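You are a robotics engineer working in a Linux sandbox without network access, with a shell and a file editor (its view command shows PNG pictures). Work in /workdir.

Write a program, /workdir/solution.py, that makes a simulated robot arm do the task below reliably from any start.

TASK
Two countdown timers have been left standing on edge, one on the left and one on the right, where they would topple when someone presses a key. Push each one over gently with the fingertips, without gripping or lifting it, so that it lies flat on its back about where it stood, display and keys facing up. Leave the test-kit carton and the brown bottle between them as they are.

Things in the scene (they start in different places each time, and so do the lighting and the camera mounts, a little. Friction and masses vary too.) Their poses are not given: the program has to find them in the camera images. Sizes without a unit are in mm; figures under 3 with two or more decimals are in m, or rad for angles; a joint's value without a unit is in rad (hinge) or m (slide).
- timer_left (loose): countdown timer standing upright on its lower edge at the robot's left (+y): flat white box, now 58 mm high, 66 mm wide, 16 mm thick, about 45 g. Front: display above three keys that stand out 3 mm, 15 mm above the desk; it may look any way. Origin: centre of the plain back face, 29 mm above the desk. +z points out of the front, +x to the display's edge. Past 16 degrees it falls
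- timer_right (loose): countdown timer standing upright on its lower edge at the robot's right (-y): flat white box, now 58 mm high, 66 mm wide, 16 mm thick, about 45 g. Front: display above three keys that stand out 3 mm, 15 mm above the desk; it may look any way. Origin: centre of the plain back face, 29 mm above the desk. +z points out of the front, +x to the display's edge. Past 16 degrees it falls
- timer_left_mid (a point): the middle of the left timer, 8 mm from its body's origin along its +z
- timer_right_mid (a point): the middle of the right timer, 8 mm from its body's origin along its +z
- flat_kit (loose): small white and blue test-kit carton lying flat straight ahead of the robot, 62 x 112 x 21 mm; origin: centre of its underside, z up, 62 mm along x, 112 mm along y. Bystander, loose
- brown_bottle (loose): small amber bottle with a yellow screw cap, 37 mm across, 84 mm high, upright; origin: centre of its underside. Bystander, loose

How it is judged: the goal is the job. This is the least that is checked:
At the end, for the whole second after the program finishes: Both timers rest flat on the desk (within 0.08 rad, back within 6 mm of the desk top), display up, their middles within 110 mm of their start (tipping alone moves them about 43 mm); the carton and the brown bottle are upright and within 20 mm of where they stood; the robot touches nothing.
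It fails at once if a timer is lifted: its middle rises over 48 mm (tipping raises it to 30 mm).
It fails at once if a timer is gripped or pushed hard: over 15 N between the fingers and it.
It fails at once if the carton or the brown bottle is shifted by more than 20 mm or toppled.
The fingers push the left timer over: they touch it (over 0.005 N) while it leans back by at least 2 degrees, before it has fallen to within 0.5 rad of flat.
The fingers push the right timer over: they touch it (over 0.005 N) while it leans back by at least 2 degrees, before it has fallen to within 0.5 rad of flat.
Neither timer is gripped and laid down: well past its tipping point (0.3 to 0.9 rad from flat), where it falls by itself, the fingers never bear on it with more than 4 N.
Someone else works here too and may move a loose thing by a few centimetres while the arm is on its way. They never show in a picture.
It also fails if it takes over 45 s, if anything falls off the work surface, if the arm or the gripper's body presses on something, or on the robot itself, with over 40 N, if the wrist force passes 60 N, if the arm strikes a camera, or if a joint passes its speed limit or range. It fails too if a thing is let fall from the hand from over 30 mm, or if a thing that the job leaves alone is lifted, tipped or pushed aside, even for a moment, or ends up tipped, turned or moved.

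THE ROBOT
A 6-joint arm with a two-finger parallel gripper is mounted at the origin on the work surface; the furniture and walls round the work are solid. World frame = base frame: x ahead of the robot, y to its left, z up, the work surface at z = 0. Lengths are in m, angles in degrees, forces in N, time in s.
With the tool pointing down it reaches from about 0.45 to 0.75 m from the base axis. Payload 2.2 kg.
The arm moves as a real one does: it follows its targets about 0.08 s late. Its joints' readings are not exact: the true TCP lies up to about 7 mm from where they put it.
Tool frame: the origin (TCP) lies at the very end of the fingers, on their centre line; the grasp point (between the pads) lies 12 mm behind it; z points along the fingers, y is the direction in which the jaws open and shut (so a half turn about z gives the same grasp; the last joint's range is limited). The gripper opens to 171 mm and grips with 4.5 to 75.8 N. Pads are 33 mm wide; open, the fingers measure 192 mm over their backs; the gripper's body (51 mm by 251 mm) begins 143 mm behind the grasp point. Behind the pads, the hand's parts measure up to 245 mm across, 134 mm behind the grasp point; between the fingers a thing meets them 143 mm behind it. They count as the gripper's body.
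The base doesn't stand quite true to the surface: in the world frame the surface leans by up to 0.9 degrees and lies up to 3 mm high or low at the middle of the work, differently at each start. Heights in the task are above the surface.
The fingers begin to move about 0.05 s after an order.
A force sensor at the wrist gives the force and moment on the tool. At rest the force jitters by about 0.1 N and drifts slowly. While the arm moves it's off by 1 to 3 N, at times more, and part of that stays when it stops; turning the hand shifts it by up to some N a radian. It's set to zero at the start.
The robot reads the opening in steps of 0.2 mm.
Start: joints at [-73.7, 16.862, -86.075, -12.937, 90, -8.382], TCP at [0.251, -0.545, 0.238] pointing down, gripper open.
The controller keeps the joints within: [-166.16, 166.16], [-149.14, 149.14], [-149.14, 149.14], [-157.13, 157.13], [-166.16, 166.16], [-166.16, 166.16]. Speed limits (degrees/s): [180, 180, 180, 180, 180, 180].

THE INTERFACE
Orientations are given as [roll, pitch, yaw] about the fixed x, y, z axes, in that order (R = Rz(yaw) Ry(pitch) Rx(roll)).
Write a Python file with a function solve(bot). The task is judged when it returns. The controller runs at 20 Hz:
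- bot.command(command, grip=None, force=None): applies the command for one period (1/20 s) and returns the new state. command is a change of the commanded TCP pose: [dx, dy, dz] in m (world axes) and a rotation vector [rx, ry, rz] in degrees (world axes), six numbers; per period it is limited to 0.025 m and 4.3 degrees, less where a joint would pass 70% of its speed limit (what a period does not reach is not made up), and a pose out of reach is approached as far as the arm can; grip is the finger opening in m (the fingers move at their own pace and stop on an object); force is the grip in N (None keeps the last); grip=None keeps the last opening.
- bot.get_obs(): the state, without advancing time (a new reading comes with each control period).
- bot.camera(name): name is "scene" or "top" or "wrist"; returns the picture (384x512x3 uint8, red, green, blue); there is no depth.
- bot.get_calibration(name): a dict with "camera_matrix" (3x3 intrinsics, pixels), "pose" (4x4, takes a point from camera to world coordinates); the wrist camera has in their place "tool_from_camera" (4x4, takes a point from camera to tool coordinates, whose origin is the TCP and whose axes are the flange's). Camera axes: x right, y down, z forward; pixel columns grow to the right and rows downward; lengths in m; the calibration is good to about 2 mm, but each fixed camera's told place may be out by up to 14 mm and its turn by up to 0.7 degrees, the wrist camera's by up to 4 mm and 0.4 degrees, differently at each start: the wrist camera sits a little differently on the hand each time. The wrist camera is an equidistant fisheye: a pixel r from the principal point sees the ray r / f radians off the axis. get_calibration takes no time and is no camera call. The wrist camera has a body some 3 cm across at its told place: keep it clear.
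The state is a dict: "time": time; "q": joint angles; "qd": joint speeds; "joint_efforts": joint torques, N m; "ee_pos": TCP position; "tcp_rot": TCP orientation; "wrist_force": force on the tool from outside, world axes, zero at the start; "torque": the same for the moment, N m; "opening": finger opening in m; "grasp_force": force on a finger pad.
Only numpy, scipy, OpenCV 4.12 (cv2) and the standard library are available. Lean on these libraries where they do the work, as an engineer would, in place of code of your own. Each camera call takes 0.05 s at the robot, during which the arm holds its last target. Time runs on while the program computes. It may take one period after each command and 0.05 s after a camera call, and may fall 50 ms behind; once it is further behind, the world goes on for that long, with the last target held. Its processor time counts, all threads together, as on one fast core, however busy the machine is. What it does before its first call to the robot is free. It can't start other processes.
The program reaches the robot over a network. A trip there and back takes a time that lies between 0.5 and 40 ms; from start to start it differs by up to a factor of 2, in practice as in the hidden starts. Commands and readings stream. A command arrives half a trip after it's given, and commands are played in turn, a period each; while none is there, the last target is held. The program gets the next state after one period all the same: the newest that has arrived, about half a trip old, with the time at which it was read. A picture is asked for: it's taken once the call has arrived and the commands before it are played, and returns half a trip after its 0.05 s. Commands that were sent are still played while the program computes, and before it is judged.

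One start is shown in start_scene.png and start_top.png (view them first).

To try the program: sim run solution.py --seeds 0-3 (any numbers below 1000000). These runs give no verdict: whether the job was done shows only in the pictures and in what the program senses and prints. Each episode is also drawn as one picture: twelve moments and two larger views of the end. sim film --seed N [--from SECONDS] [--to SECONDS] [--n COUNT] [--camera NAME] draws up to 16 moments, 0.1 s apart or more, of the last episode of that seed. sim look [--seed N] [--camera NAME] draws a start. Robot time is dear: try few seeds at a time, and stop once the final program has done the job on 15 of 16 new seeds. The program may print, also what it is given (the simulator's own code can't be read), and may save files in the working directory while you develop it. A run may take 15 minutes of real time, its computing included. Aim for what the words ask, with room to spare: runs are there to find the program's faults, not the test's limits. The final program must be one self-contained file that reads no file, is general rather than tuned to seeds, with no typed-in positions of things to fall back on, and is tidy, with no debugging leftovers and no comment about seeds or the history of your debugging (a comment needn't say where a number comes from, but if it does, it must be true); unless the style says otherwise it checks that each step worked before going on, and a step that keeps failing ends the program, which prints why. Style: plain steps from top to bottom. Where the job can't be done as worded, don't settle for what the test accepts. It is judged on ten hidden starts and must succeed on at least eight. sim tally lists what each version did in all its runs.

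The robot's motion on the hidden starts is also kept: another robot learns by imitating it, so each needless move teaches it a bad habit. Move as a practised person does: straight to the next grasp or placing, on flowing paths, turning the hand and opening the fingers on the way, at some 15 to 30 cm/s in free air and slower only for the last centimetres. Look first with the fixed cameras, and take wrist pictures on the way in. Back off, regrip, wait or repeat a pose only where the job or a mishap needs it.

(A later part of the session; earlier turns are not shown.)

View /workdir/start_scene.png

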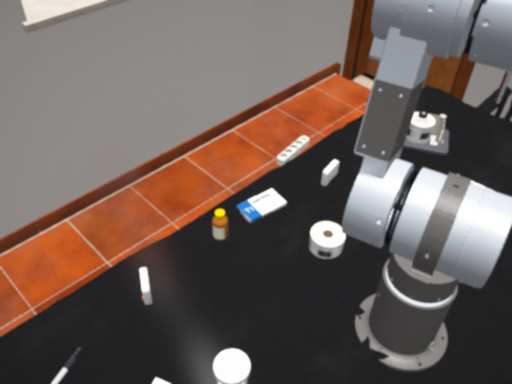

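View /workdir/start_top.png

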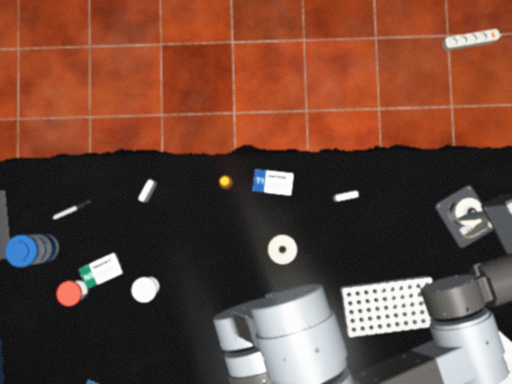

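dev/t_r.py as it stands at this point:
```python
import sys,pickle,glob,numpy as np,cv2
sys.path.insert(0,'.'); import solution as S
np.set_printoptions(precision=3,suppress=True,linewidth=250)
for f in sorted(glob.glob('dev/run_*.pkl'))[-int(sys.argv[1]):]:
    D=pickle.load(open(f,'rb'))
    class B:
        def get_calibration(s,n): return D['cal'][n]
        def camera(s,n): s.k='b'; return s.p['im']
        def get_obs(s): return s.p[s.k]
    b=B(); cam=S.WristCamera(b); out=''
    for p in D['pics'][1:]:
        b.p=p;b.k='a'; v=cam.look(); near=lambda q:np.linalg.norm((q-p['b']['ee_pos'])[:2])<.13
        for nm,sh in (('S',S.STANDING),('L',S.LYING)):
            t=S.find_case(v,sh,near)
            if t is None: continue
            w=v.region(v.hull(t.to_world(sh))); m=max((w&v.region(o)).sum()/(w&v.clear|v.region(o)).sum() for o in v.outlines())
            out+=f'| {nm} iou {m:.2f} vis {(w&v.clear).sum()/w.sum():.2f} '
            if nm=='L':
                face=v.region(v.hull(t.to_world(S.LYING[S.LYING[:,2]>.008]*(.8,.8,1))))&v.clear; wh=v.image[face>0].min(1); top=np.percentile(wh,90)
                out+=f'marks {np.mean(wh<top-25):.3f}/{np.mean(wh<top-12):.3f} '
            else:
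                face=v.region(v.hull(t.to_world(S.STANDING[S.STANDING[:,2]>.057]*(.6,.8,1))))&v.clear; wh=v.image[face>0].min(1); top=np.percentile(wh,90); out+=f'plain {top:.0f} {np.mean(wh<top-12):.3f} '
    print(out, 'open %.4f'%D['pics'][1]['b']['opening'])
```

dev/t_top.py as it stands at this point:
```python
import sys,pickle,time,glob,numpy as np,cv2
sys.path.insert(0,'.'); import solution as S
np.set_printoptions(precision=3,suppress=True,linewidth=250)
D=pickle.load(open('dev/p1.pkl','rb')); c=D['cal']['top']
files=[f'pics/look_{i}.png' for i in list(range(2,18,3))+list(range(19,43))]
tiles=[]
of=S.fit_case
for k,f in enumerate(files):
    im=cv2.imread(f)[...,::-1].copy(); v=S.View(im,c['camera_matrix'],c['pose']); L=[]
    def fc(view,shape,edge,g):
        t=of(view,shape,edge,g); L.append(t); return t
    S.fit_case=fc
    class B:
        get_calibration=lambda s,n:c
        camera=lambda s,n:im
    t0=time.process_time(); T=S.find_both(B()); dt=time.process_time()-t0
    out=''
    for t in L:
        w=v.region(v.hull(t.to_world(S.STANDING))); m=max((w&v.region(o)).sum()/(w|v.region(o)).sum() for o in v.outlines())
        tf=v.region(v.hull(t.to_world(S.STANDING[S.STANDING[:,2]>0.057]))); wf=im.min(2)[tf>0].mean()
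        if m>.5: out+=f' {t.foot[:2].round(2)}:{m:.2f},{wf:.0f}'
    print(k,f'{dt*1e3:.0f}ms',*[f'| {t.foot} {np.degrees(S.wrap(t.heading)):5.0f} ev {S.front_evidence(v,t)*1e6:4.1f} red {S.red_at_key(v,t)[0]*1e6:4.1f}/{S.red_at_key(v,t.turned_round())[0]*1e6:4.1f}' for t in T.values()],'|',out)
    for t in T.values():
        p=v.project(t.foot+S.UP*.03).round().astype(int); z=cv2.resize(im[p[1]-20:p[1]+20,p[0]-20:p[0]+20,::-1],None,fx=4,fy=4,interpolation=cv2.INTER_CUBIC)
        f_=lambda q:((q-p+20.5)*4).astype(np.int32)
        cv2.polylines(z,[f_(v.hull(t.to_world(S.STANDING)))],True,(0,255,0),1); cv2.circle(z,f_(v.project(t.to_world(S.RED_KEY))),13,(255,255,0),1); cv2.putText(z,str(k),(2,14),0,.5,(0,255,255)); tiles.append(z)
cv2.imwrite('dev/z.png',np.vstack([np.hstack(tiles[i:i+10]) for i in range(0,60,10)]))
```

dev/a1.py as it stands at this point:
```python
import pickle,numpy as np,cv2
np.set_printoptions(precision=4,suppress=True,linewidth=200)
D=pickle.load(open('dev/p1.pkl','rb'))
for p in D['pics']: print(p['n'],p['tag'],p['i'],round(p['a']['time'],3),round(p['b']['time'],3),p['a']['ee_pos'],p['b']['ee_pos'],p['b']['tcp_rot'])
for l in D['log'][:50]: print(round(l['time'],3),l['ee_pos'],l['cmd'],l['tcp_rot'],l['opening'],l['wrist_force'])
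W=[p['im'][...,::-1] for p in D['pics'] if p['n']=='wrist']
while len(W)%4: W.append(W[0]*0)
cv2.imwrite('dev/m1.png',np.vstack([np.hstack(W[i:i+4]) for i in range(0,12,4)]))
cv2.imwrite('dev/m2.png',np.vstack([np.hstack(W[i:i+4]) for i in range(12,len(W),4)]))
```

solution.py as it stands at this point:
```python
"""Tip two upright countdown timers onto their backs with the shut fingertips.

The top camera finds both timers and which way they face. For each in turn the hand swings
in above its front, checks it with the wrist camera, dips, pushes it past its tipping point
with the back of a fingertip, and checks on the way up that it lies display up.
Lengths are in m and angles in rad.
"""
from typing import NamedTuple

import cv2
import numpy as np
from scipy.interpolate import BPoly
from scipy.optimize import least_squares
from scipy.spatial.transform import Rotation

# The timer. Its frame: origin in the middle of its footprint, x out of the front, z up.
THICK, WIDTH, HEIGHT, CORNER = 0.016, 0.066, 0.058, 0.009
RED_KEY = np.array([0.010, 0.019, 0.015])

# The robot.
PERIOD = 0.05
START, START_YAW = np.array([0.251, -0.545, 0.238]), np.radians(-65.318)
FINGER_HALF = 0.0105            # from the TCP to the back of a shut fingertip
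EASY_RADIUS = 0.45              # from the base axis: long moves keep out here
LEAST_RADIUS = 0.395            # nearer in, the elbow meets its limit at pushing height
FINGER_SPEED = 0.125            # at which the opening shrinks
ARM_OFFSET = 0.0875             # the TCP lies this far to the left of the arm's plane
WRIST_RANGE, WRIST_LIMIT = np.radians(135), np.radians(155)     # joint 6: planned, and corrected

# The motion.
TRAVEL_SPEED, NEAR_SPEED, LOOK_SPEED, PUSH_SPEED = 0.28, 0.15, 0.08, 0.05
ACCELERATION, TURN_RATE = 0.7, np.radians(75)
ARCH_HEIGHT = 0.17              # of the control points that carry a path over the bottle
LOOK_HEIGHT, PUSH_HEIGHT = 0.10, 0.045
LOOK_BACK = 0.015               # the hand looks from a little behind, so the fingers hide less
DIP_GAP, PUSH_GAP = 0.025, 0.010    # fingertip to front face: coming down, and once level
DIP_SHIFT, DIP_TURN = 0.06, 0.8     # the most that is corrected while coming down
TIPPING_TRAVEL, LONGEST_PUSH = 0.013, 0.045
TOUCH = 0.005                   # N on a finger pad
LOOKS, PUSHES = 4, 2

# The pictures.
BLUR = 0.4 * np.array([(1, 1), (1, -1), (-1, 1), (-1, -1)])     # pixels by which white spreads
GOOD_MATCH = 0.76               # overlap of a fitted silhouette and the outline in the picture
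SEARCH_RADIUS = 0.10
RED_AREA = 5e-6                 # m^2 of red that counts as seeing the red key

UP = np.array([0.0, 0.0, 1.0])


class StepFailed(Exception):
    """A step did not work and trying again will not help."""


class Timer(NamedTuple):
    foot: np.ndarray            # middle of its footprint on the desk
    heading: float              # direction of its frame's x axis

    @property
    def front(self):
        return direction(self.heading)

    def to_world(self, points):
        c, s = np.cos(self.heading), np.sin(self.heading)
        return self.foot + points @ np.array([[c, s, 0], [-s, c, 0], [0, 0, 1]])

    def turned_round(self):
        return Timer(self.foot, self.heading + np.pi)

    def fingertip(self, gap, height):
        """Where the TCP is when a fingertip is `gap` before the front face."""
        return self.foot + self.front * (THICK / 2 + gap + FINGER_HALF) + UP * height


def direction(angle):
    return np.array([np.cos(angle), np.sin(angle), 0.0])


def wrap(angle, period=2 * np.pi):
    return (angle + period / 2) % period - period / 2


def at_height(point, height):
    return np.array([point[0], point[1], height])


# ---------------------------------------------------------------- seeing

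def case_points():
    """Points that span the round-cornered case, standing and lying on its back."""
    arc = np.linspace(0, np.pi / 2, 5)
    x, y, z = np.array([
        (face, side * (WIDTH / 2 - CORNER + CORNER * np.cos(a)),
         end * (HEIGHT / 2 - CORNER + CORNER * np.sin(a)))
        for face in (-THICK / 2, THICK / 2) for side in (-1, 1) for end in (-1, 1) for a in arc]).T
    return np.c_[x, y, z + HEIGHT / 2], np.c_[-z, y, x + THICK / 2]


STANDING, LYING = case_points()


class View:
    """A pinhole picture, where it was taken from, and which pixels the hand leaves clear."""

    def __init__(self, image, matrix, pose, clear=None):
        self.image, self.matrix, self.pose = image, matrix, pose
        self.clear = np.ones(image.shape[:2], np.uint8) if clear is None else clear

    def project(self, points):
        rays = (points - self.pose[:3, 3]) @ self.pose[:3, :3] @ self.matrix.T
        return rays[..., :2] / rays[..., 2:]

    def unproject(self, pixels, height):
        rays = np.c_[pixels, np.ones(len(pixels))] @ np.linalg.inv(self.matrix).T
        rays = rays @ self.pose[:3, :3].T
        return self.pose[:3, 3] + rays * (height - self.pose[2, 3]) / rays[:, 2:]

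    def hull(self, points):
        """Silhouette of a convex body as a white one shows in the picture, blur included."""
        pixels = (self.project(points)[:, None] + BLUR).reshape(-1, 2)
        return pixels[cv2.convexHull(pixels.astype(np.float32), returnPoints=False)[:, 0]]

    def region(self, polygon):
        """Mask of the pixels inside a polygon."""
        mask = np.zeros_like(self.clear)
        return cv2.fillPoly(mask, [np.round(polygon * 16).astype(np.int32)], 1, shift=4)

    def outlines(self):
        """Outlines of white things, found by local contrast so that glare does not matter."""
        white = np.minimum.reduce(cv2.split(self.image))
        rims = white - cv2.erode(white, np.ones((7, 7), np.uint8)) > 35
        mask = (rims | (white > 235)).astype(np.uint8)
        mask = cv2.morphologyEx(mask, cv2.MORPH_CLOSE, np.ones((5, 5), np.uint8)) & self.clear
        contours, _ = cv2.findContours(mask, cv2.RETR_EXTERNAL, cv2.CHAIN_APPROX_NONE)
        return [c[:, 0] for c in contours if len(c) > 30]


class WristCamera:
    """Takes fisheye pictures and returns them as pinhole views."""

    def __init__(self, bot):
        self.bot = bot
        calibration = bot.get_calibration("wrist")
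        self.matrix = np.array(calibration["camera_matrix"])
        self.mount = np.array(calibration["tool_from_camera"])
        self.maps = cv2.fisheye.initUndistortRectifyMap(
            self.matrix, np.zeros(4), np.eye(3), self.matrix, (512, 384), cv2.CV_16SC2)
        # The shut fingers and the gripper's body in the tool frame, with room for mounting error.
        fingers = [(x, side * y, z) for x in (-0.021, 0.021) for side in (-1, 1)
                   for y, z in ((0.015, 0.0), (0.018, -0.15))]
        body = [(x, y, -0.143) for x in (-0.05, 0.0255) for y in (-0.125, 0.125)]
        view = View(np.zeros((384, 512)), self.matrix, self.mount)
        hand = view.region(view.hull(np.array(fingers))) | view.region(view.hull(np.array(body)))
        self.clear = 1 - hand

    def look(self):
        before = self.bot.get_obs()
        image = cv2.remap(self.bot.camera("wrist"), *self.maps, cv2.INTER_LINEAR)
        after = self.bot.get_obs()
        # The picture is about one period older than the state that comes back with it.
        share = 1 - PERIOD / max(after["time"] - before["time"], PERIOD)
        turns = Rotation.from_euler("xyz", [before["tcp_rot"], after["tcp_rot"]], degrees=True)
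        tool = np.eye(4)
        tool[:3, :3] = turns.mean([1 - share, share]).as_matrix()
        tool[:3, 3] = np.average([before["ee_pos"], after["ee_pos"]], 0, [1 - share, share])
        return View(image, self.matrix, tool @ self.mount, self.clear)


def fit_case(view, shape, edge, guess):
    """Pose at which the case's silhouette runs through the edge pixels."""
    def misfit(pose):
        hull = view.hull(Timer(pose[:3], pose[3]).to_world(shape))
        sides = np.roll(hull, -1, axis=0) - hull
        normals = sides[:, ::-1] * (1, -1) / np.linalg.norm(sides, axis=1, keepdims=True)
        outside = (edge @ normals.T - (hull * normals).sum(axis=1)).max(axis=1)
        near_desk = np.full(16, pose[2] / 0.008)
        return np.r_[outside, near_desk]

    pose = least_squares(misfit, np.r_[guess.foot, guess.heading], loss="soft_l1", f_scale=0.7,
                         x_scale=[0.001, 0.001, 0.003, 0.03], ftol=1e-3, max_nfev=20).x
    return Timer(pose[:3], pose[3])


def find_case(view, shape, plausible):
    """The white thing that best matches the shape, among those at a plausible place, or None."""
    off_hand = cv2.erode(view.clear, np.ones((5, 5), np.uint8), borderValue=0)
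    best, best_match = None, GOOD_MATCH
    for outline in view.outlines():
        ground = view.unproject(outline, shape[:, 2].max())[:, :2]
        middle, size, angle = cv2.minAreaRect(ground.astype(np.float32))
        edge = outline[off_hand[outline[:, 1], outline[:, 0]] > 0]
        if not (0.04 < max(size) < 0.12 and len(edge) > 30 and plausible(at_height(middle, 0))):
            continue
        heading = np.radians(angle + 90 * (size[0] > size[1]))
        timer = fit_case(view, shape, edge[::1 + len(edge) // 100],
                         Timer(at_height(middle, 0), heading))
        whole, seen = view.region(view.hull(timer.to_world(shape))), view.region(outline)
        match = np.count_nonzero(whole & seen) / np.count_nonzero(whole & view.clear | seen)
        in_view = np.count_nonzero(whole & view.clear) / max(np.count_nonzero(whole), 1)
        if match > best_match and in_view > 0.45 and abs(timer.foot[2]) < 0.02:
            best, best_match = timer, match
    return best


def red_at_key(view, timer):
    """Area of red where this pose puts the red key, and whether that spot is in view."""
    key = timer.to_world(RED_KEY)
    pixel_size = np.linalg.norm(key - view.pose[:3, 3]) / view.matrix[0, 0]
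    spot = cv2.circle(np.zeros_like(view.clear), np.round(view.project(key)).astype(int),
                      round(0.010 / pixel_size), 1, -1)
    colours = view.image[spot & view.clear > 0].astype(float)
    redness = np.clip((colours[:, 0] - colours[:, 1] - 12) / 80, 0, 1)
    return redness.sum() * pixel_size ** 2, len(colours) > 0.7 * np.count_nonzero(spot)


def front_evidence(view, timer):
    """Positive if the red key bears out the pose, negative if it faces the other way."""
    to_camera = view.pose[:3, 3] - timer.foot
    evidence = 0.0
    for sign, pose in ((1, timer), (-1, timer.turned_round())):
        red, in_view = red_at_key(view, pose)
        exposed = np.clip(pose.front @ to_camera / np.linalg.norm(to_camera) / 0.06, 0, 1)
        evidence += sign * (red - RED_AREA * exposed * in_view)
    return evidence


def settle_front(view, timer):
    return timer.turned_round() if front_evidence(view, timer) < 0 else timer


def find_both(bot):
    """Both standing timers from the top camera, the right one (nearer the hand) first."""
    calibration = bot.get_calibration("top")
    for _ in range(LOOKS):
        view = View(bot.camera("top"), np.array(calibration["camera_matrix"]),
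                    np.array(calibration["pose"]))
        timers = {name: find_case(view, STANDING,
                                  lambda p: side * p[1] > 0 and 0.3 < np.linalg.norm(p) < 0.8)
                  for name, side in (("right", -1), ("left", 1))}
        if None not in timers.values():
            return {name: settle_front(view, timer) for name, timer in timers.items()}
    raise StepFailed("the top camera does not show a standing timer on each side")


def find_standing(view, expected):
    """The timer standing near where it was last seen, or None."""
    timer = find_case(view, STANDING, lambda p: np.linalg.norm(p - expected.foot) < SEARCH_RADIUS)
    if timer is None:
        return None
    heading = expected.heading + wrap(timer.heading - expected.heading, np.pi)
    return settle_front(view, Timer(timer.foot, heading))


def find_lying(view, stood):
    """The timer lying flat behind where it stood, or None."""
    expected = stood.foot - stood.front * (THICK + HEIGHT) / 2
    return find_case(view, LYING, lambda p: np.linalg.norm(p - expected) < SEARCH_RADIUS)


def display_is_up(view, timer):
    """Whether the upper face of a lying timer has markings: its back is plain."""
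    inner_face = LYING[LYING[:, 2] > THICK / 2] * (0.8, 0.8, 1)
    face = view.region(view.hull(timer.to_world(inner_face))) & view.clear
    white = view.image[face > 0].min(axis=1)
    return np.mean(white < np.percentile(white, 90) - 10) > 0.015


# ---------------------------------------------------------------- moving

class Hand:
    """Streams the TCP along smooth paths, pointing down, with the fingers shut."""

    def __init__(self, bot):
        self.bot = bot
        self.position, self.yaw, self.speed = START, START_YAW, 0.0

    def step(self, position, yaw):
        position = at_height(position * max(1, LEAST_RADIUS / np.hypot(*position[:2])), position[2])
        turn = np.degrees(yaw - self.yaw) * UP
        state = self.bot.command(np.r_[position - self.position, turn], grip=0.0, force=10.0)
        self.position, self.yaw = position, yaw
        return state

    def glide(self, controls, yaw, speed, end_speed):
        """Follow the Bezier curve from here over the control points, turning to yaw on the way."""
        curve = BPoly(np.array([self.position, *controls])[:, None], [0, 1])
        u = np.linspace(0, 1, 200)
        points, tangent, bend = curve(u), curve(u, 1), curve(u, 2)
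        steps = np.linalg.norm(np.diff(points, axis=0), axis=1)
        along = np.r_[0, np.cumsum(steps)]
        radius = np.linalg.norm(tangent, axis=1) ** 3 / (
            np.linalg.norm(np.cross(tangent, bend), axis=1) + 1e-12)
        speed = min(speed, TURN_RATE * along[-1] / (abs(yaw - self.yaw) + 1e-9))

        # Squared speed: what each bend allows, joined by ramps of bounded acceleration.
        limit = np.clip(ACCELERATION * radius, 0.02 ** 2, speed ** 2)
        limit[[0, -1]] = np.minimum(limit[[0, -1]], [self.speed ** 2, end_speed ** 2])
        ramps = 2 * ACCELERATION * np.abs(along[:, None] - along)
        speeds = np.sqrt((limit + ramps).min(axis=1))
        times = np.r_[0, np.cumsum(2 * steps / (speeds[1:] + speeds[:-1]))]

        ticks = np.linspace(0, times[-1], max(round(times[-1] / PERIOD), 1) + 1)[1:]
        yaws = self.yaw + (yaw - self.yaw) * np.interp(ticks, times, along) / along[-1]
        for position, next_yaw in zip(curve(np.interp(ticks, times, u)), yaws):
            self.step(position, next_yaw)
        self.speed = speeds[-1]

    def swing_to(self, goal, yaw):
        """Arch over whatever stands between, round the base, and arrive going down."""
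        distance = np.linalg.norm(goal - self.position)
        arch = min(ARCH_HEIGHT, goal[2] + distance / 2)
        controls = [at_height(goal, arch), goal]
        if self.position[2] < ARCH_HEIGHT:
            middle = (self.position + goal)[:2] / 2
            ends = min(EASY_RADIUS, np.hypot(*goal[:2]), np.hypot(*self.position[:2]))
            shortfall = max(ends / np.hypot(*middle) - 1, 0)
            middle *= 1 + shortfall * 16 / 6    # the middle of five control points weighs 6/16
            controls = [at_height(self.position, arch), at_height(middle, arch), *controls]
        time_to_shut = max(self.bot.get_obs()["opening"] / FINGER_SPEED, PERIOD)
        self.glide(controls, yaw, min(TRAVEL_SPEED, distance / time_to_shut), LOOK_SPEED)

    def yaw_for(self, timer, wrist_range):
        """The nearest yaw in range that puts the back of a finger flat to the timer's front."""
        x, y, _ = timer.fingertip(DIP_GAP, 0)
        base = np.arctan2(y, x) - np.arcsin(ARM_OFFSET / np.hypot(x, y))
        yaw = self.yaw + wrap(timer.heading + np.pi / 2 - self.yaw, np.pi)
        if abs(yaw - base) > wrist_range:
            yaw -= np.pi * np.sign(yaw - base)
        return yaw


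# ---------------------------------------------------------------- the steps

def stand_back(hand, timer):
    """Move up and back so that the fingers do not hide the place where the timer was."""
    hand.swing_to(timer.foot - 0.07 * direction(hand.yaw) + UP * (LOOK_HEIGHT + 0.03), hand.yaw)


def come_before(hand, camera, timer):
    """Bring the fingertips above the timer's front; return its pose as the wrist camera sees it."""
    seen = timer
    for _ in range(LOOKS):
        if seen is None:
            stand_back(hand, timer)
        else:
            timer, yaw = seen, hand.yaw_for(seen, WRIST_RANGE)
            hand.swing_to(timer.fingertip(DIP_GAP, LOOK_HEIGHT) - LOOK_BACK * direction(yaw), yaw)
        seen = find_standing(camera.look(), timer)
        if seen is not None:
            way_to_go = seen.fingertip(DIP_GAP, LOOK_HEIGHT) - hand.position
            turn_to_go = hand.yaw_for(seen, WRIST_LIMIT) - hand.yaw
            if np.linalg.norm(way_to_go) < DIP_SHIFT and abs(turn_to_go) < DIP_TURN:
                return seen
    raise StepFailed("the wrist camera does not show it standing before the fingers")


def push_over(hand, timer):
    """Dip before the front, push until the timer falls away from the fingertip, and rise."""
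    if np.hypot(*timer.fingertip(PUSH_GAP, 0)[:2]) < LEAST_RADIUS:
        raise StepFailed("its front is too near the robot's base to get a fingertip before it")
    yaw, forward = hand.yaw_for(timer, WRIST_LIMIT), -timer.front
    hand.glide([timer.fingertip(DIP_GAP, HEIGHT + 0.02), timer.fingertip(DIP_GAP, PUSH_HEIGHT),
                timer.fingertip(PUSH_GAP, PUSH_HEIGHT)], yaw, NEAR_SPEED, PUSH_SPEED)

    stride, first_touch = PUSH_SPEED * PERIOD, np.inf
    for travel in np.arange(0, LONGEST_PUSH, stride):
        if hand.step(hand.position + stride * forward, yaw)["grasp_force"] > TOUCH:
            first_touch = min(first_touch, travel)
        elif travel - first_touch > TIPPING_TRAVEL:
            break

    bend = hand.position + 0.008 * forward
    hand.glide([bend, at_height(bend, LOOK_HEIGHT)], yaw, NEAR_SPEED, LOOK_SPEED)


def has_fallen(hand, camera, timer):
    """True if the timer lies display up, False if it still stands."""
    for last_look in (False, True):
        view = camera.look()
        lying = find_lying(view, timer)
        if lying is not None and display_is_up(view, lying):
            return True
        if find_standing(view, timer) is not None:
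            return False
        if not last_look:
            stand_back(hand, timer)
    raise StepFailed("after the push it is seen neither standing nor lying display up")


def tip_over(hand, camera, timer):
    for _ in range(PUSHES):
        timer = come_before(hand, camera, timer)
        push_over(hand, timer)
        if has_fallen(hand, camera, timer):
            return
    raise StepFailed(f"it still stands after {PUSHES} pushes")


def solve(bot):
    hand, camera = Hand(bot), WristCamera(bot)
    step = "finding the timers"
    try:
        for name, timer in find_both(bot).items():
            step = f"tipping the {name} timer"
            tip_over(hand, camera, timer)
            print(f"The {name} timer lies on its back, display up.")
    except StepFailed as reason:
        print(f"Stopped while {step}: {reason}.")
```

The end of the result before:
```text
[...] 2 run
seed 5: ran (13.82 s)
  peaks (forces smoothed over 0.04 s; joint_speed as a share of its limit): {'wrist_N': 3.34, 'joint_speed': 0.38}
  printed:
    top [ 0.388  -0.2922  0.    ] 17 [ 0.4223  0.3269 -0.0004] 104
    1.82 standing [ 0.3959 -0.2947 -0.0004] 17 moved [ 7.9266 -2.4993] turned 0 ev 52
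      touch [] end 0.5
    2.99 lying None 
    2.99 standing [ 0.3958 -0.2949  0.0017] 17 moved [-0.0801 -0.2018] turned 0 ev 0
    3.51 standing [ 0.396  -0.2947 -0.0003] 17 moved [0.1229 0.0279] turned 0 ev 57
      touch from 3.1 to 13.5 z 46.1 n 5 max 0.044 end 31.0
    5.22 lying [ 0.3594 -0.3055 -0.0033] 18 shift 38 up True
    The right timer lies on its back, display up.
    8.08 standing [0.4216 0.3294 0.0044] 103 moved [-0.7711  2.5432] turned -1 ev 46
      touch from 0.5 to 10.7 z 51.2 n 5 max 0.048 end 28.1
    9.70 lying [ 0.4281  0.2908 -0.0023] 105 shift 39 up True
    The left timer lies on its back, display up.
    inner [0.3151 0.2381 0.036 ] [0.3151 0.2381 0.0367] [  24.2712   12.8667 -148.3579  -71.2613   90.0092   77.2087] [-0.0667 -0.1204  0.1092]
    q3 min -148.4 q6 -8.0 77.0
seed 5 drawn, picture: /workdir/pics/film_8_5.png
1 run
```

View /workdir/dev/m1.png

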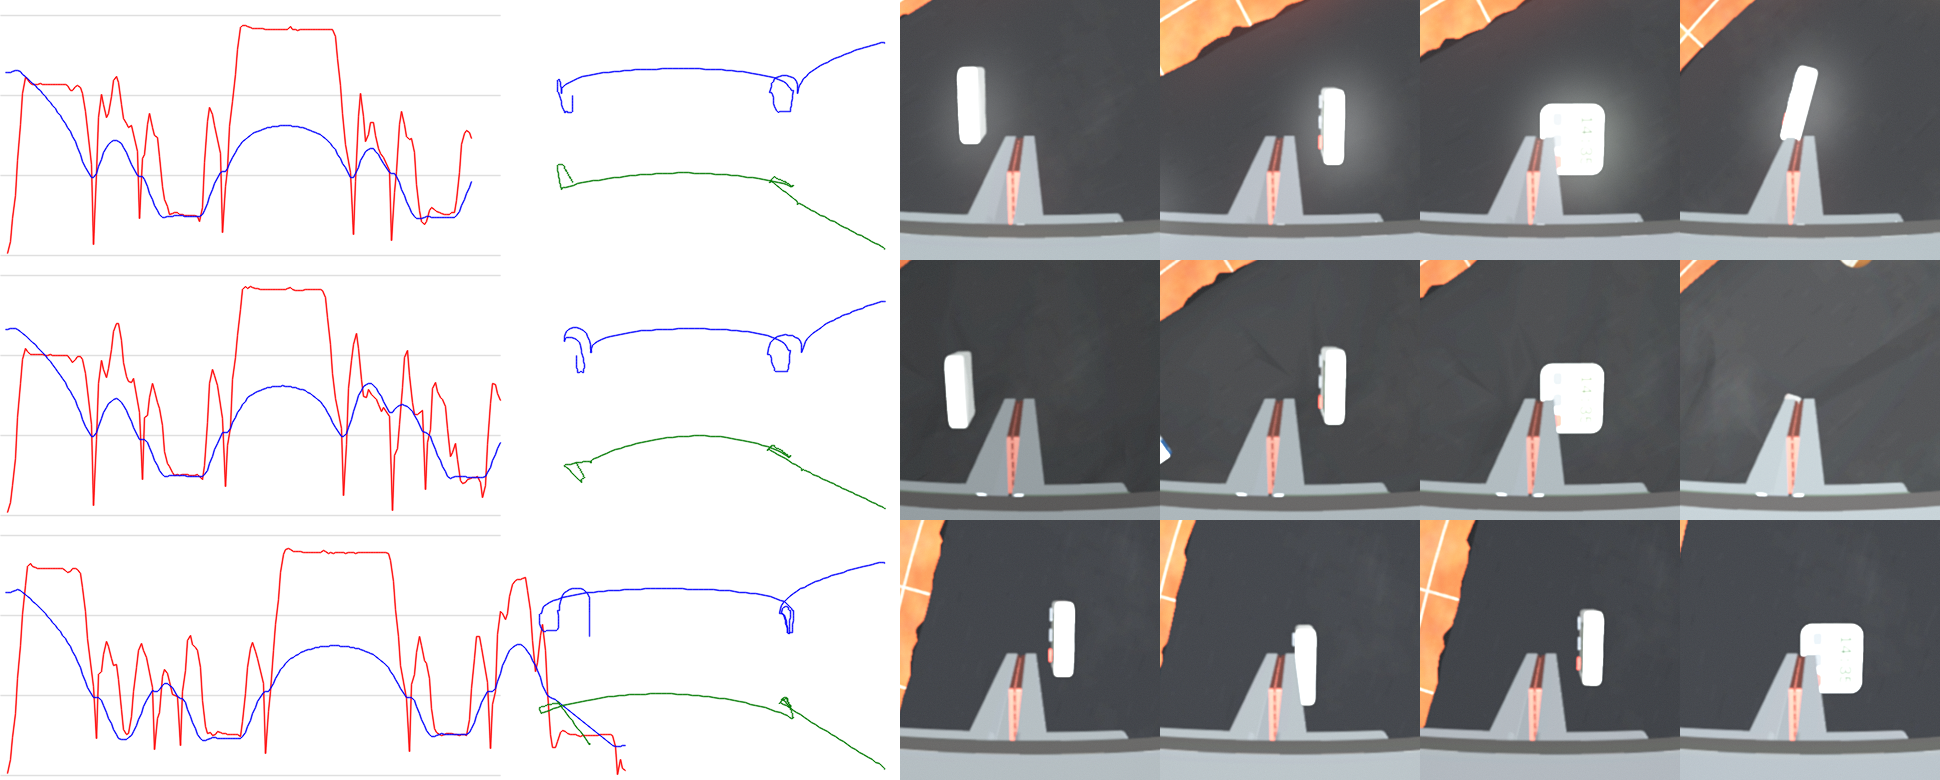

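```bash
cd /workdir; sed -i 's/top-12/top-10/g' dev/t_r.py; python3 dev/t_r.py 6; python3 - <<'E'
import pickle,glob,cv2,numpy as np
T=[]
for f in sorted(glob.glob('dev/run_*.pkl'))[-3:]:
    D=pickle.load(open(f,'rb'))
    for p in (D['pics'][3 if len(T)<4 else 4],D['pics'][-1]):
        z=p['im'][140:260,190:330]; T.append(np.vstack([cv2.resize(z[...,::-1],None,fx=2,fy=2),cv2.cvtColor(cv2.resize(np.clip((z.min(2).astype(int)-205)*5,0,255).astype(np.uint8),None,fx=2,fy=2),cv2.COLOR_GRAY2BGR)]))
cv2.imwrite('dev/z.png',np.hstack(T))
E
```

View /workdir/dev/z.png

```text
| S iou 0.97 vis 0.98 plain 255 0.000 | L iou 0.98 vis 0.65 marks 0.085/0.142 | S iou 0.96 vis 1.00 plain 255 0.000 | L iou 0.98 vis 0.72 marks 0.091/0.137  open 0.0005
| S iou 0.95 vis 1.00 plain 254 0.000 | L iou 0.99 vis 0.68 marks 0.102/0.164 | S iou 0.97 vis 0.73 plain 255 0.000 | L iou 0.99 vis 0.70 marks 0.208/0.379  open 0.0005
| S iou 0.95 vis 1.00 plain 255 0.000 | L iou 0.99 vis 0.74 marks 0.049/0.117 | S iou 0.95 vis 1.00 plain 255 0.000 | L iou 0.99 vis 0.74 marks 0.030/0.104  open 0.0005
| S iou 0.95 vis 1.00 plain 255 0.000 | S iou 0.95 vis 1.00 plain 255 0.000 | L iou 0.99 vis 0.74 marks 0.009/0.066 | S iou 0.94 vis 0.88 plain 255 0.000 | S iou 0.94 vis 1.00 plain 255 0.000 | L iou 0.99 vis 0.74 marks 0.011/0.077  open 0.0005
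| S iou 0.93 vis 1.00 plain 255 0.000 | S iou 0.94 vis 1.00 plain 255 0.000 | L iou 0.99 vis 0.74 marks 0.011/0.070 | S iou 0.94 vis 0.89 plain 255 0.000 | S iou 0.97 vis 0.95 plain 255 0.000 | L iou 0.99 vis 0.69 marks 0.039/0.068  open 0.0005
| S iou 0.92 vis 1.00 plain 255 0.000 | S iou 0.91 vis 0.53 plain 255 0.000 | S iou 0.93 vis 1.00 plain 255 0.000 | L iou 0.98 vis 0.74 marks 0.018/0.083 | S iou 0.92 vis 1.00 plain 255 0.000 | L iou 0.90 vis 0.76 marks 0.018/0.084  open 0.0005
```

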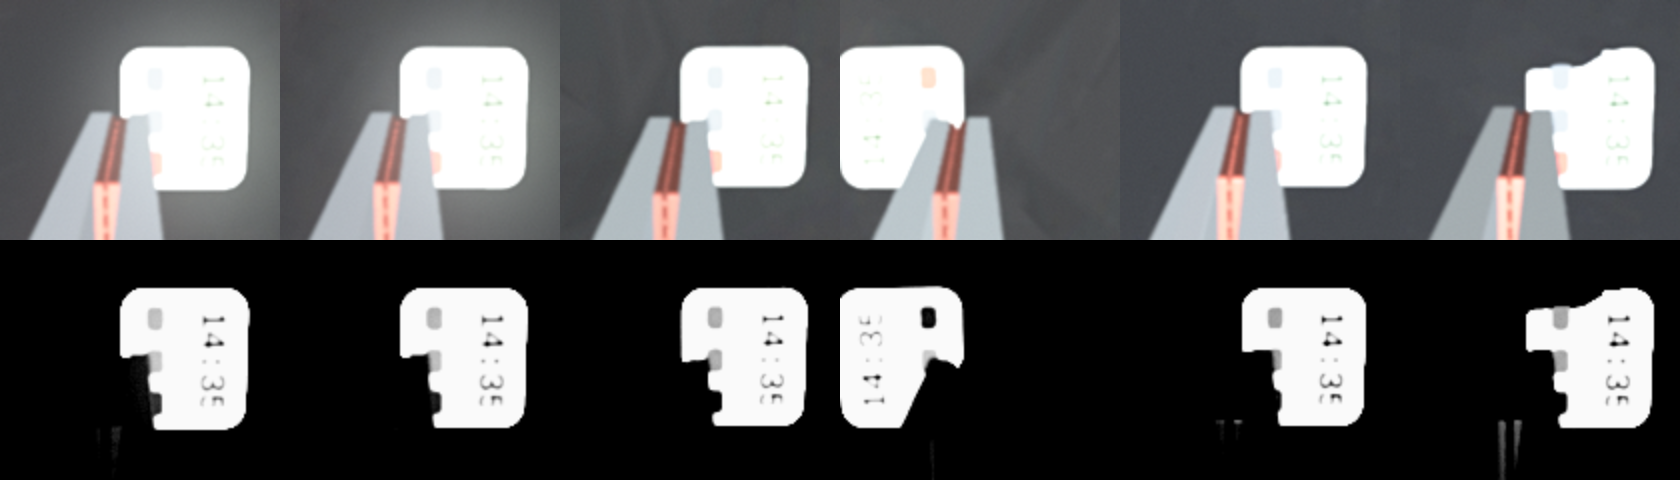

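```bash
cd /workdir; sim film --seed 5 --from 8.6 --to 12.8 --n 4 --camera scene; sim film --seed 5 --from 9.6 --to 11.5 --n 4 --camera wrist; ls -t pics | head -3
```

View /workdir/pics/film_8_5.png

```text
picture: /workdir/pics/part_0_5.png
picture: /workdir/pics/part_1_5.png
part_1_5.png
part_0_5.png
film_8_5.png
```

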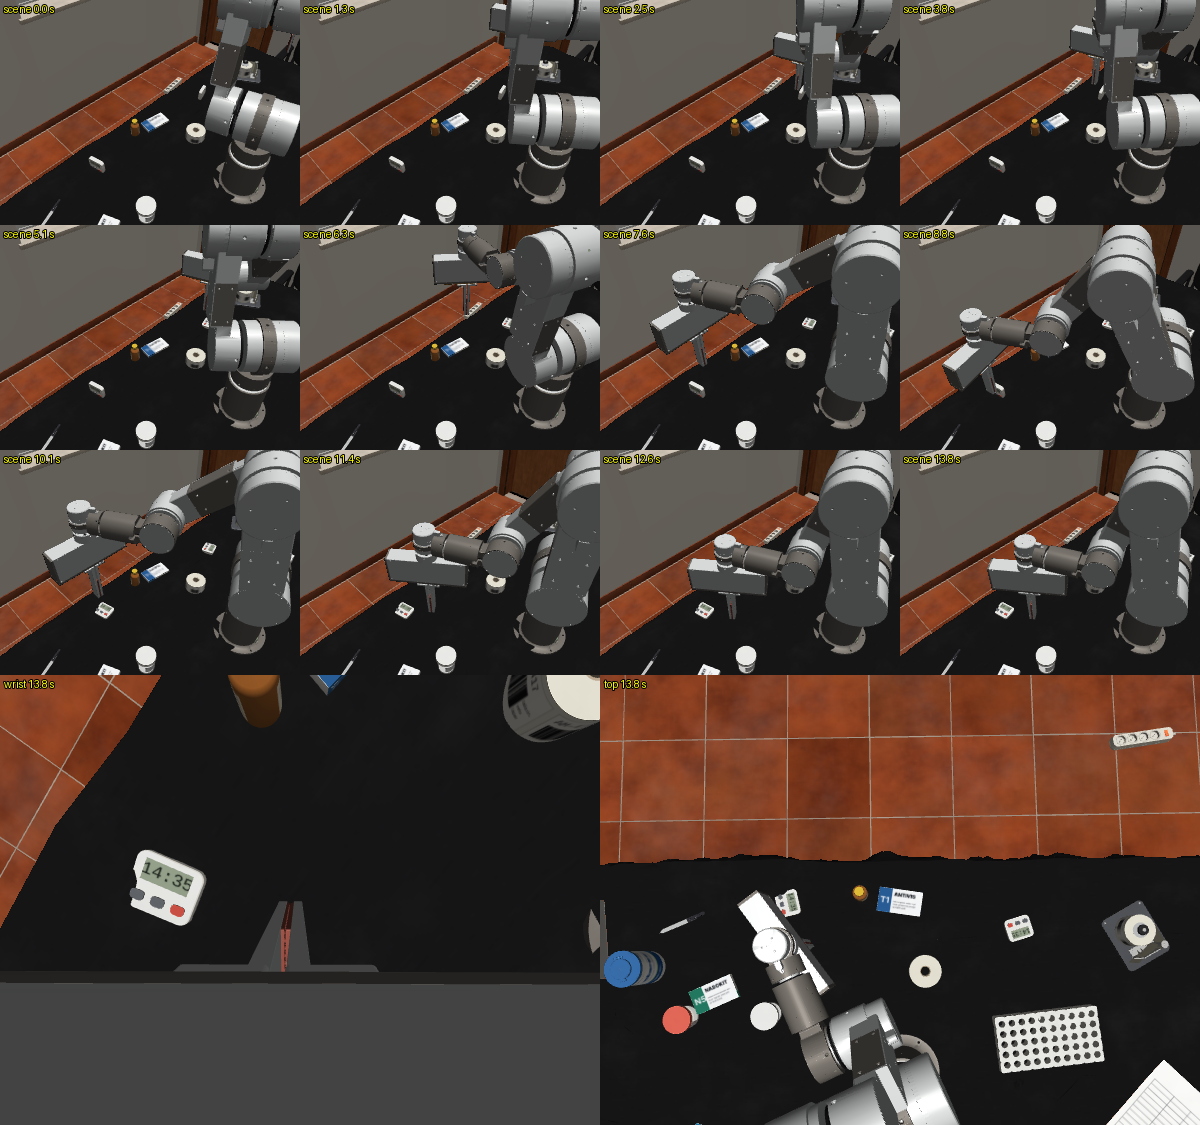

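View /workdir/pics/part_1_5.png

```bash
cd /workdir; python3 - <<'E'
import cv2,numpy as np
fs=[f'pics/look_{i}.png' for i in list(range(1,18,3))+list(range(43,67))]
T=[]
for k,f in enumerate(fs):
    im=cv2.imread(f); z=im[270:380,320:470].copy(); z=cv2.resize(z,None,fx=1.8,fy=1.8); cv2.putText(z,str(k),(2,14),0,.5,(0,255,255)); T.append(z)
cv2.imwrite('dev/m2.png',np.vstack([np.hstack(T[i:i+6]) for i in range(0,30,6)]))
E
```

View /workdir/dev/m2.png

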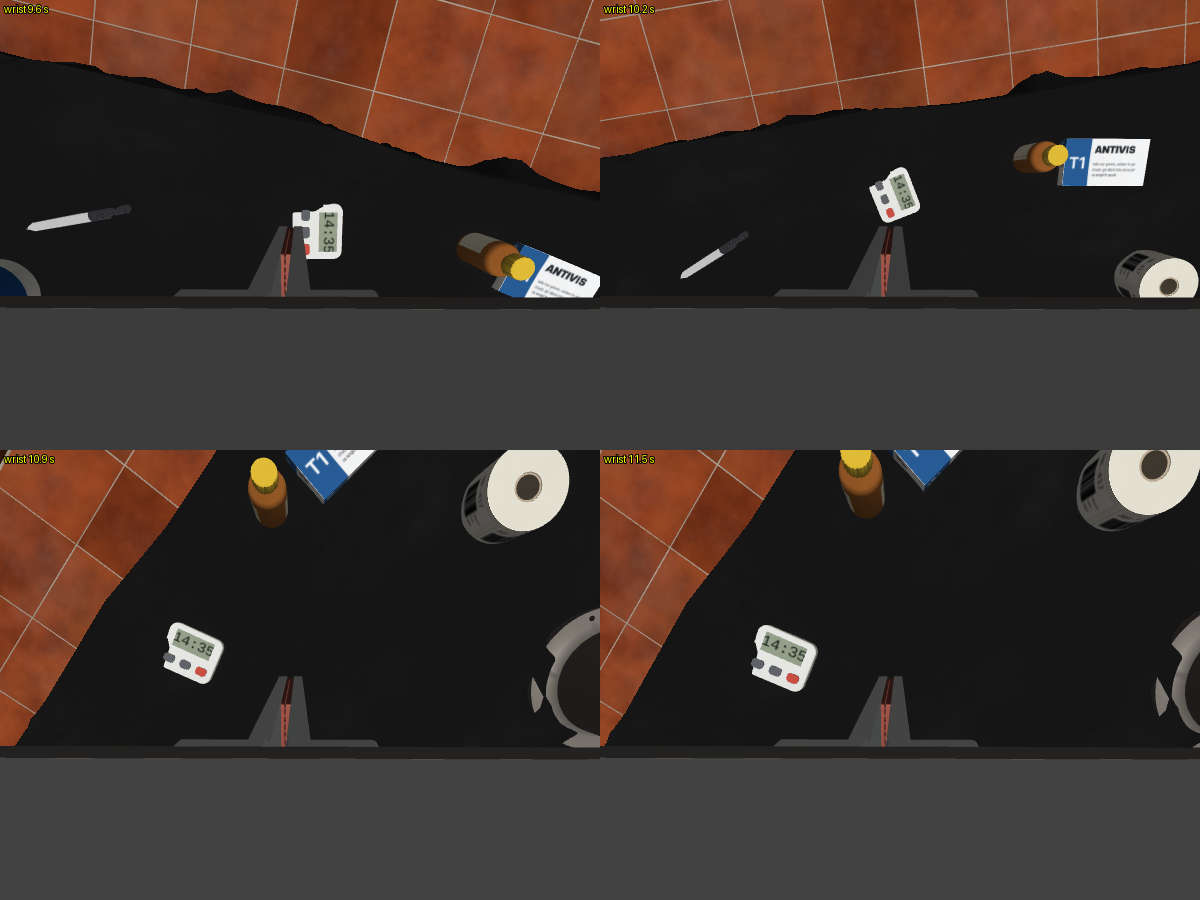

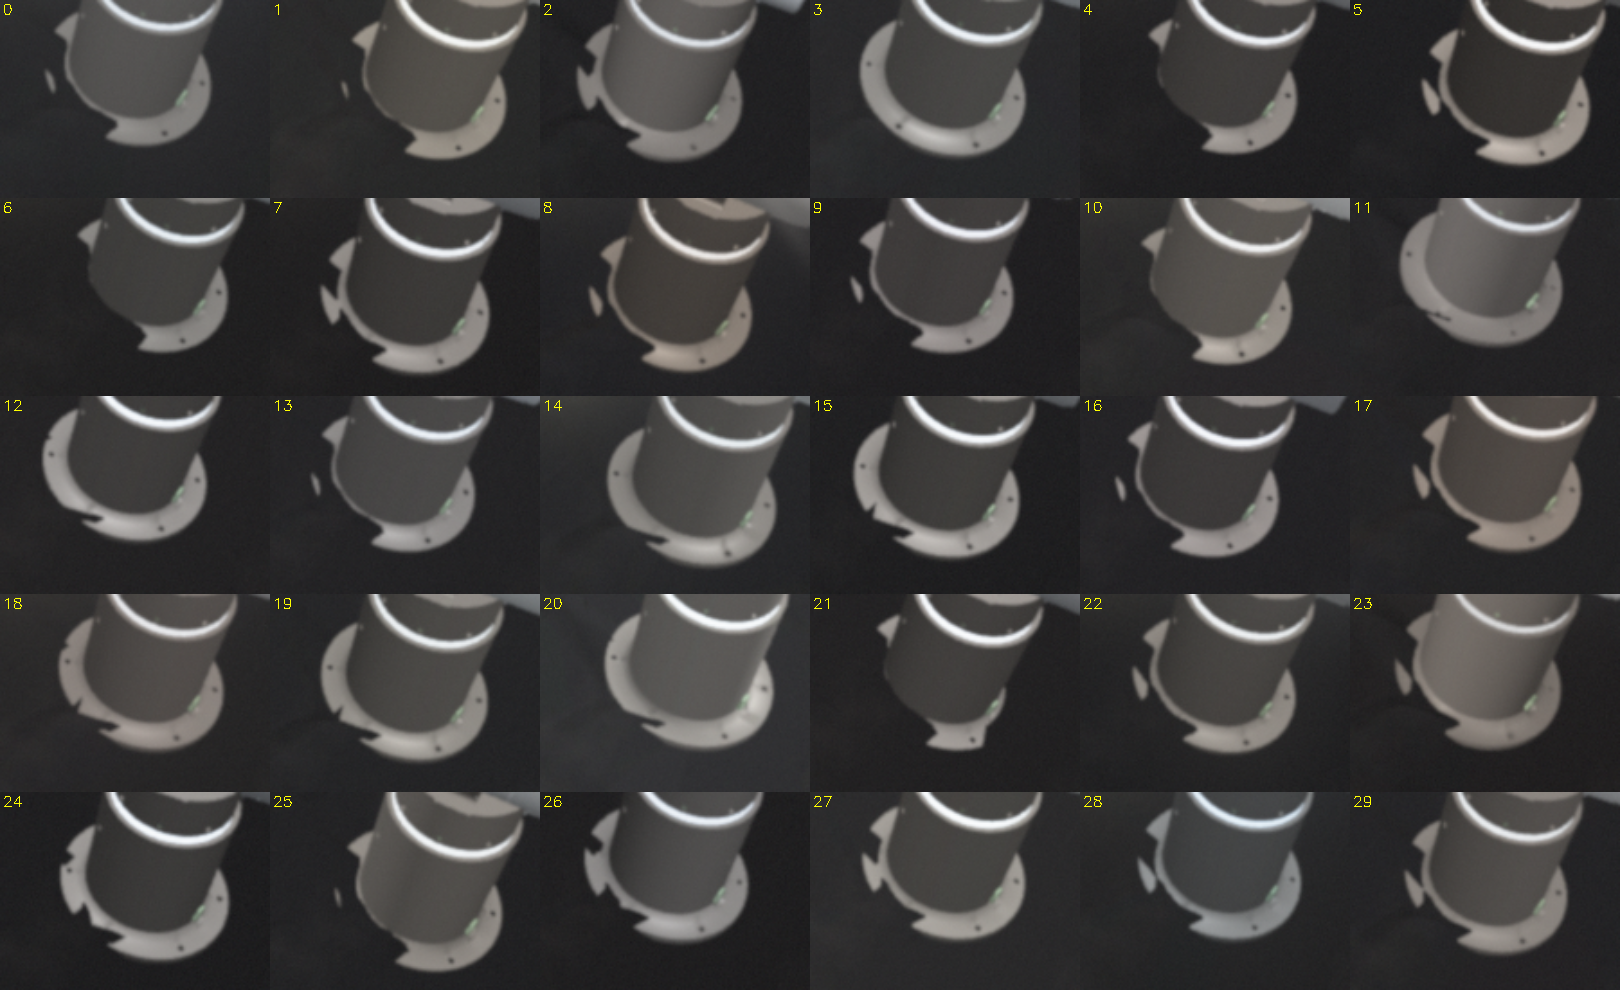

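```bash
cd /workdir; python3 - <<'E'
s=open('solution.py').read()
s=s.replace('''RED_KEY = np.array([0.010, 0.019, 0.015])
''','''RED_KEY = np.array([0.010, 0.019, 0.015])
DISPLAY = np.array([(THICK / 2, y, z) for y in (-0.021, 0.021) for z in (0.032, 0.049)])
''')
a=s.index('def front_evidence'); b=s.index('def settle_front')
s=s[:a]+'''def dark_at_display(view, timer):
    """Area of the dark slit that the display makes, seen from above, where this pose puts it."""
    darkness = cv2.morphologyEx(view.white, cv2.MORPH_BLACKHAT, np.ones((7, 7), np.uint8))
    display = view.region(view.hull(timer.to_world(DISPLAY))) & view.clear
    return np.count_nonzero(darkness[display > 0] > 20) * view.pixel_size(timer.foot) ** 2


def front_evidence(view, timer):
    """Area of red key and display that bears out the pose, less that for the opposite one.

    A red key that should be in plain sight and is not counts a little against its pose.
    """
    to_camera = view.pose[:3, 3] - timer.foot
    evidence = 0.0
    for sign, pose in ((1, timer), (-1, timer.turned_round())):
        red, in_view = red_at_key(view, pose)
        exposed = np.clip(pose.front @ to_camera / np.linalg.norm(to_camera) / 0.06, 0, 1)
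        evidence += sign * (red + dark_at_display(view, pose) - RED_AREA * exposed * in_view)
    return evidence


'''+s[b:]
s=s.replace('''        self.clear = np.ones(image.shape[:2], np.uint8) if clear is None else clear
''','''        self.white = np.minimum.reduce(cv2.split(image))
        self.clear = np.ones_like(self.white) if clear is None else clear
''')
s=s.replace('''        white = np.minimum.reduce(cv2.split(self.image))
        rims = white - cv2.erode(white, np.ones((7, 7), np.uint8)) > 35
        mask = (rims | (white > 235)).astype(np.uint8)
''','''        rims = self.white - cv2.erode(self.white, np.ones((7, 7), np.uint8)) > 35
        mask = (rims | (self.white > 235)).astype(np.uint8)
''')
s=s.replace('View(np.zeros((384, 512)), self.matrix','View(np.zeros((384, 512, 3), np.uint8), self.matrix')
s=s.replace('''    def hull(self, points):''','''    def pixel_size(self, point):
        return np.linalg.norm(point - self.pose[:3, 3]) / self.matrix[0, 0]

    def hull(self, points):''')
s=s.replace("pixel_size = np.linalg.norm(key - view.pose[:3, 3]) / view.matrix[0, 0]","pixel_size = view.pixel_size(key)")
s=s.replace("def find_case(view, shape, plausible):","def find_case(view, shape, plausible, least_match=GOOD_MATCH):").replace("best, best_match = None, GOOD_MATCH","best, best_match = None, least_match")
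s=s.replace('''    return find_case(view, LYING, lambda p: np.linalg.norm(p - expected) < SEARCH_RADIUS)''','''    return find_case(view, LYING, lambda p: np.linalg.norm(p - expected) < SEARCH_RADIUS,
                     LYING_MATCH)''')
s=s.replace('''SEARCH_RADIUS = 0.10
''','''LYING_MATCH = 0.5               # folds of the desk's cloth can hide part of a lying timer
SEARCH_RADIUS = 0.10
''')
s=s.replace('''    white = view.image[face > 0].min(axis=1)
    return np.mean(white < np.percentile(white, 90) - 10) > 0.015''','''    levels = view.white[face > 0]
    plain = np.percentile(levels, 90)
    return np.mean((plain / 2 < levels) & (levels < plain - 10)) > 0.015''')
s=s.replace('''        lying = find_lying(view, timer)
        if lying is not None and display_is_up(view, lying):
            return True
        if find_standing(view, timer) is not None:
            return False
''','''        if find_standing(view, timer) is not None:
            return False
        lying = find_lying(view, timer)
        if lying is not None and display_is_up(view, lying):
            return True
''')
s=s.replace("LOOK_HEIGHT, PUSH_HEIGHT = 0.10, 0.045","LOOK_HEIGHT, PUSH_HEIGHT = 0.10, 0.043")
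open('solution.py','w').write(s)
E
cat > dev/t_e.py <<'E'
import sys,pickle,glob,time,numpy as np,cv2
sys.path.insert(0,'.'); import solution as S
for f in sorted(glob.glob('dev/run_*.pkl'))[-int(sys.argv[1]):]:
    D=pickle.load(open(f,'rb'))
    class B:
        def get_calibration(s,n): return D['cal'][n]
        def camera(s,n): s.k='b'; return s.p['im']
        def get_obs(s): return s.p[s.k]
    b=B(); cam=S.WristCamera(b); out=''
    for p in D['pics'][1:]:
        b.p=p;b.k='a'; t0=time.process_time(); v=cam.look(); e=S.Timer(S.at_height(p['b']['ee_pos'],0),0)
        t=S.find_standing(v,e); l=S.find_case(v,S.LYING,lambda q:np.linalg.norm(q-e.foot)<.1,S.LYING_MATCH); dt=(time.process_time()-t0)*1e3
        out+=f'|{dt:.0f}ms '
        if t: out+='S red %.0f/%.0f dark %.0f/%.0f '%tuple(1e6*x for x in (S.red_at_key(v,t)[0],S.red_at_key(v,t.turned_round())[0],S.dark_at_display(v,t),S.dark_at_display(v,t.turned_round())))
        if l: out+=f'L {S.display_is_up(v,l)} '
    print(out)
E
python3 dev/t_e.py 6; python3 dev/t_top.py | cut -d'|' -f1-3
```

```text
|18ms S red 46/0 dark 162/0 L True |18ms L True |16ms S red 54/0 dark 124/0 |14ms L True 
|19ms S red 60/0 dark 218/0 |17ms L True |17ms S red 43/0 dark 52/0 L True |15ms L True 
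|17ms S red 57/0 dark 84/0 |13ms L True |14ms S red 41/0 dark 83/0 |15ms L True 
|18ms S red 0/0 dark 0/0 |18ms S red 39/0 dark 41/0 |13ms L True |15ms S red 11/0 dark 0/0 |16ms S red 46/0 dark 41/0 |13ms L True 
|16ms S red 0/0 dark 0/0 |15ms S red 50/0 dark 66/0 |12ms L True |4ms |14ms S red 0/0 dark 0/0 |16ms S red 35/0 dark 79/0 L True |16ms L True 
|15ms S red 57/0 dark 45/0 |17ms S red 0/0 dark 0/0 |17ms S red 62/0 dark 60/0 |12ms L True |14ms S red 51/0 dark 70/0 L True |13ms L True 
0 27ms | [ 0.379 -0.244  0.   ]   -98 ev  5.0 red  0.0/ 0.0 | [0.392 0.247 0.   ]     4 ev  4.2 red  0.0/ 0.0 
1 21ms | [ 0.38  -0.268 -0.   ]   148 ev 65.7 red 70.7/ 0.0 | [0.405 0.349 0.   ]   -19 ev 26.7 red 29.6/ 0.0 
2 26ms | [ 0.403 -0.237 -0.   ]    22 ev  4.1 red  6.2/ 0.0 | [ 0.381  0.263 -0.   ]    32 ev  5.0 red  0.0/ 0.0 
3 28ms | [ 0.37  -0.277 -0.   ]    57 ev 45.6 red 50.6/ 0.0 | [ 0.361  0.243 -0.   ]  -150 ev 64.6 red 69.6/ 0.0 
4 24ms | [ 0.369 -0.272 -0.   ]    64 ev 44.1 red 49.1/ 0.0 | [ 0.384  0.303 -0.   ]    29 ev  5.0 red  0.0/ 0.0 
5 36ms | [ 0.363 -0.278 -0.   ]    17 ev 20.4 red 24.2/ 0.0 | [ 0.392  0.328 -0.001]   104 ev  5.0 red  0.0/ 0.0 
6 29ms | [ 0.4  -0.24 -0.  ]   116 ev 16.6 red 21.6/ 0.0 | [ 0.396  0.277 -0.   ]   133 ev  5.0 red  0.0/ 0.0 
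7 33ms | [ 0.385 -0.215 -0.   ]   -64 ev  5.0 red  0.0/ 0.0 | [ 0.401  0.369 -0.   ]    82 ev  5.0 red  0.0/ 0.0 
8 24ms | [ 0.389 -0.269 -0.   ]   135 ev 62.6 red 67.6/ 0.0 | [ 0.365  0.342 -0.   ]   -75 ev 42.5 red 47.5/ 0.0 
9 24ms | [ 0.394 -0.239 -0.   ]   -31 ev  5.0 red  0.0/ 0.0 | [ 0.411  0.234 -0.   ]   -82 ev 31.9 red 36.9/ 0.0 
10 27ms | [ 0.392 -0.295 -0.   ]   -57 ev  5.0 red  0.0/ 0.0 | [ 0.411  0.274 -0.   ]    54 ev  5.0 red  0.0/ 0.0 
11 26ms | [ 0.34 -0.22 -0.  ]    45 ev 50.1 red 55.1/ 0.0 | [0.356 0.287 0.   ]    10 ev  3.7 red  0.0/ 0.0 
12 28ms | [ 0.364 -0.285 -0.   ]    38 ev 27.1 red 32.1/ 0.0 | [ 0.387  0.35  -0.   ]    62 ev  5.0 red  0.0/ 0.0 
13 32ms | [ 0.382 -0.227  0.   ]     1 ev  2.2 red  0.0/ 0.0 | [ 0.413  0.33  -0.   ]    96 ev  5.0 red  0.0/ 0.0 
14 23ms | [ 0.371 -0.278 -0.   ]  -101 ev  5.0 red  0.0/ 0.0 | [ 0.383  0.264 -0.   ]   -50 ev 68.8 red 73.8/ 0.0 
15 29ms | [ 0.376 -0.318 -0.   ]   125 ev 54.9 red 59.9/ 0.0 | [ 0.403  0.322 -0.   ]    15 ev  5.0 red  0.0/ 0.0 
16 23ms | [ 0.393 -0.338 -0.   ]   -53 ev  5.0 red  0.0/ 0.0 | [ 0.39   0.274 -0.   ]   125 ev  5.0 red  0.0/ 0.0 
17 27ms | [ 0.371 -0.297 -0.   ]  -140 ev  5.0 red  0.0/ 0.0 | [ 0.404  0.252 -0.   ]   132 ev  5.0 red  0.0/ 0.0 
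18 29ms | [ 0.392 -0.273 -0.   ]  -152 ev 11.7 red  6.7/ 0.0 | [ 0.384  0.301 -0.   ]    29 ev  5.0 red  0.0/ 0.0 
19 26ms | [ 0.361 -0.239 -0.   ]  -164 ev 25.4 red 22.5/ 0.0 | [ 0.381  0.339 -0.   ]    20 ev  5.0 red  0.0/ 0.0 
20 25ms | [ 0.385 -0.306 -0.   ]    -6 ev  4.5 red  0.0/ 0.0 | [0.361 0.29  0.   ]  -171 ev 30.3 red 34.2/ 0.0 
21 27ms | [ 0.366 -0.193 -0.   ]    38 ev 15.3 red 20.3/ 0.0 | [ 0.396  0.312 -0.   ]    29 ev  5.0 red  0.0/ 0.0 
22 26ms | [ 0.357 -0.22  -0.   ]   -60 ev  5.0 red  0.0/ 0.0 | [ 0.358  0.237 -0.   ]  -126 ev 26.3 red 31.3/ 0.0 
23 22ms | [ 0.386 -0.198 -0.   ]    77 ev 38.1 red 43.1/ 0.0 | [ 0.417  0.324 -0.   ]    37 ev  5.0 red  0.0/ 0.0 
24 33ms | [ 0.395 -0.272 -0.   ]    30 ev 29.4 red 34.4/ 0.0 | [0.379 0.265 0.   ]  -179 ev 63.7 red 22.4/ 0.0 
25 33ms | [ 0.353 -0.297 -0.   ]   -80 ev  5.0 red  0.0/ 0.0 | [ 0.374  0.245 -0.   ]   131 ev  5.0 red  0.0/ 0.0 
26 22ms | [ 0.388 -0.251 -0.   ]    60 ev 30.1 red 35.1/ 0.0 | [ 0.375  0.251 -0.   ]  -104 ev 45.6 red 50.6/ 0.0 
27 26ms | [ 0.408 -0.21  -0.   ]    70 ev 42.9 red 47.9/ 0.0 | [ 0.409  0.282 -0.   ]   115 ev  5.0 red  0.0/ 0.0 
28 26ms | [ 0.369 -0.276 -0.   ]   -18 ev  5.0 red  0.0/ 0.0 | [ 0.406  0.355 -0.   ]    12 ev  5.0 red  0.0/ 0.0 
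29 24ms | [ 0.332 -0.324 -0.   ]   136 ev 49.4 red 54.4/ 0.0 | [ 0.344  0.291 -0.   ]    94 ev  5.0 red  0.0/ 0.0
```

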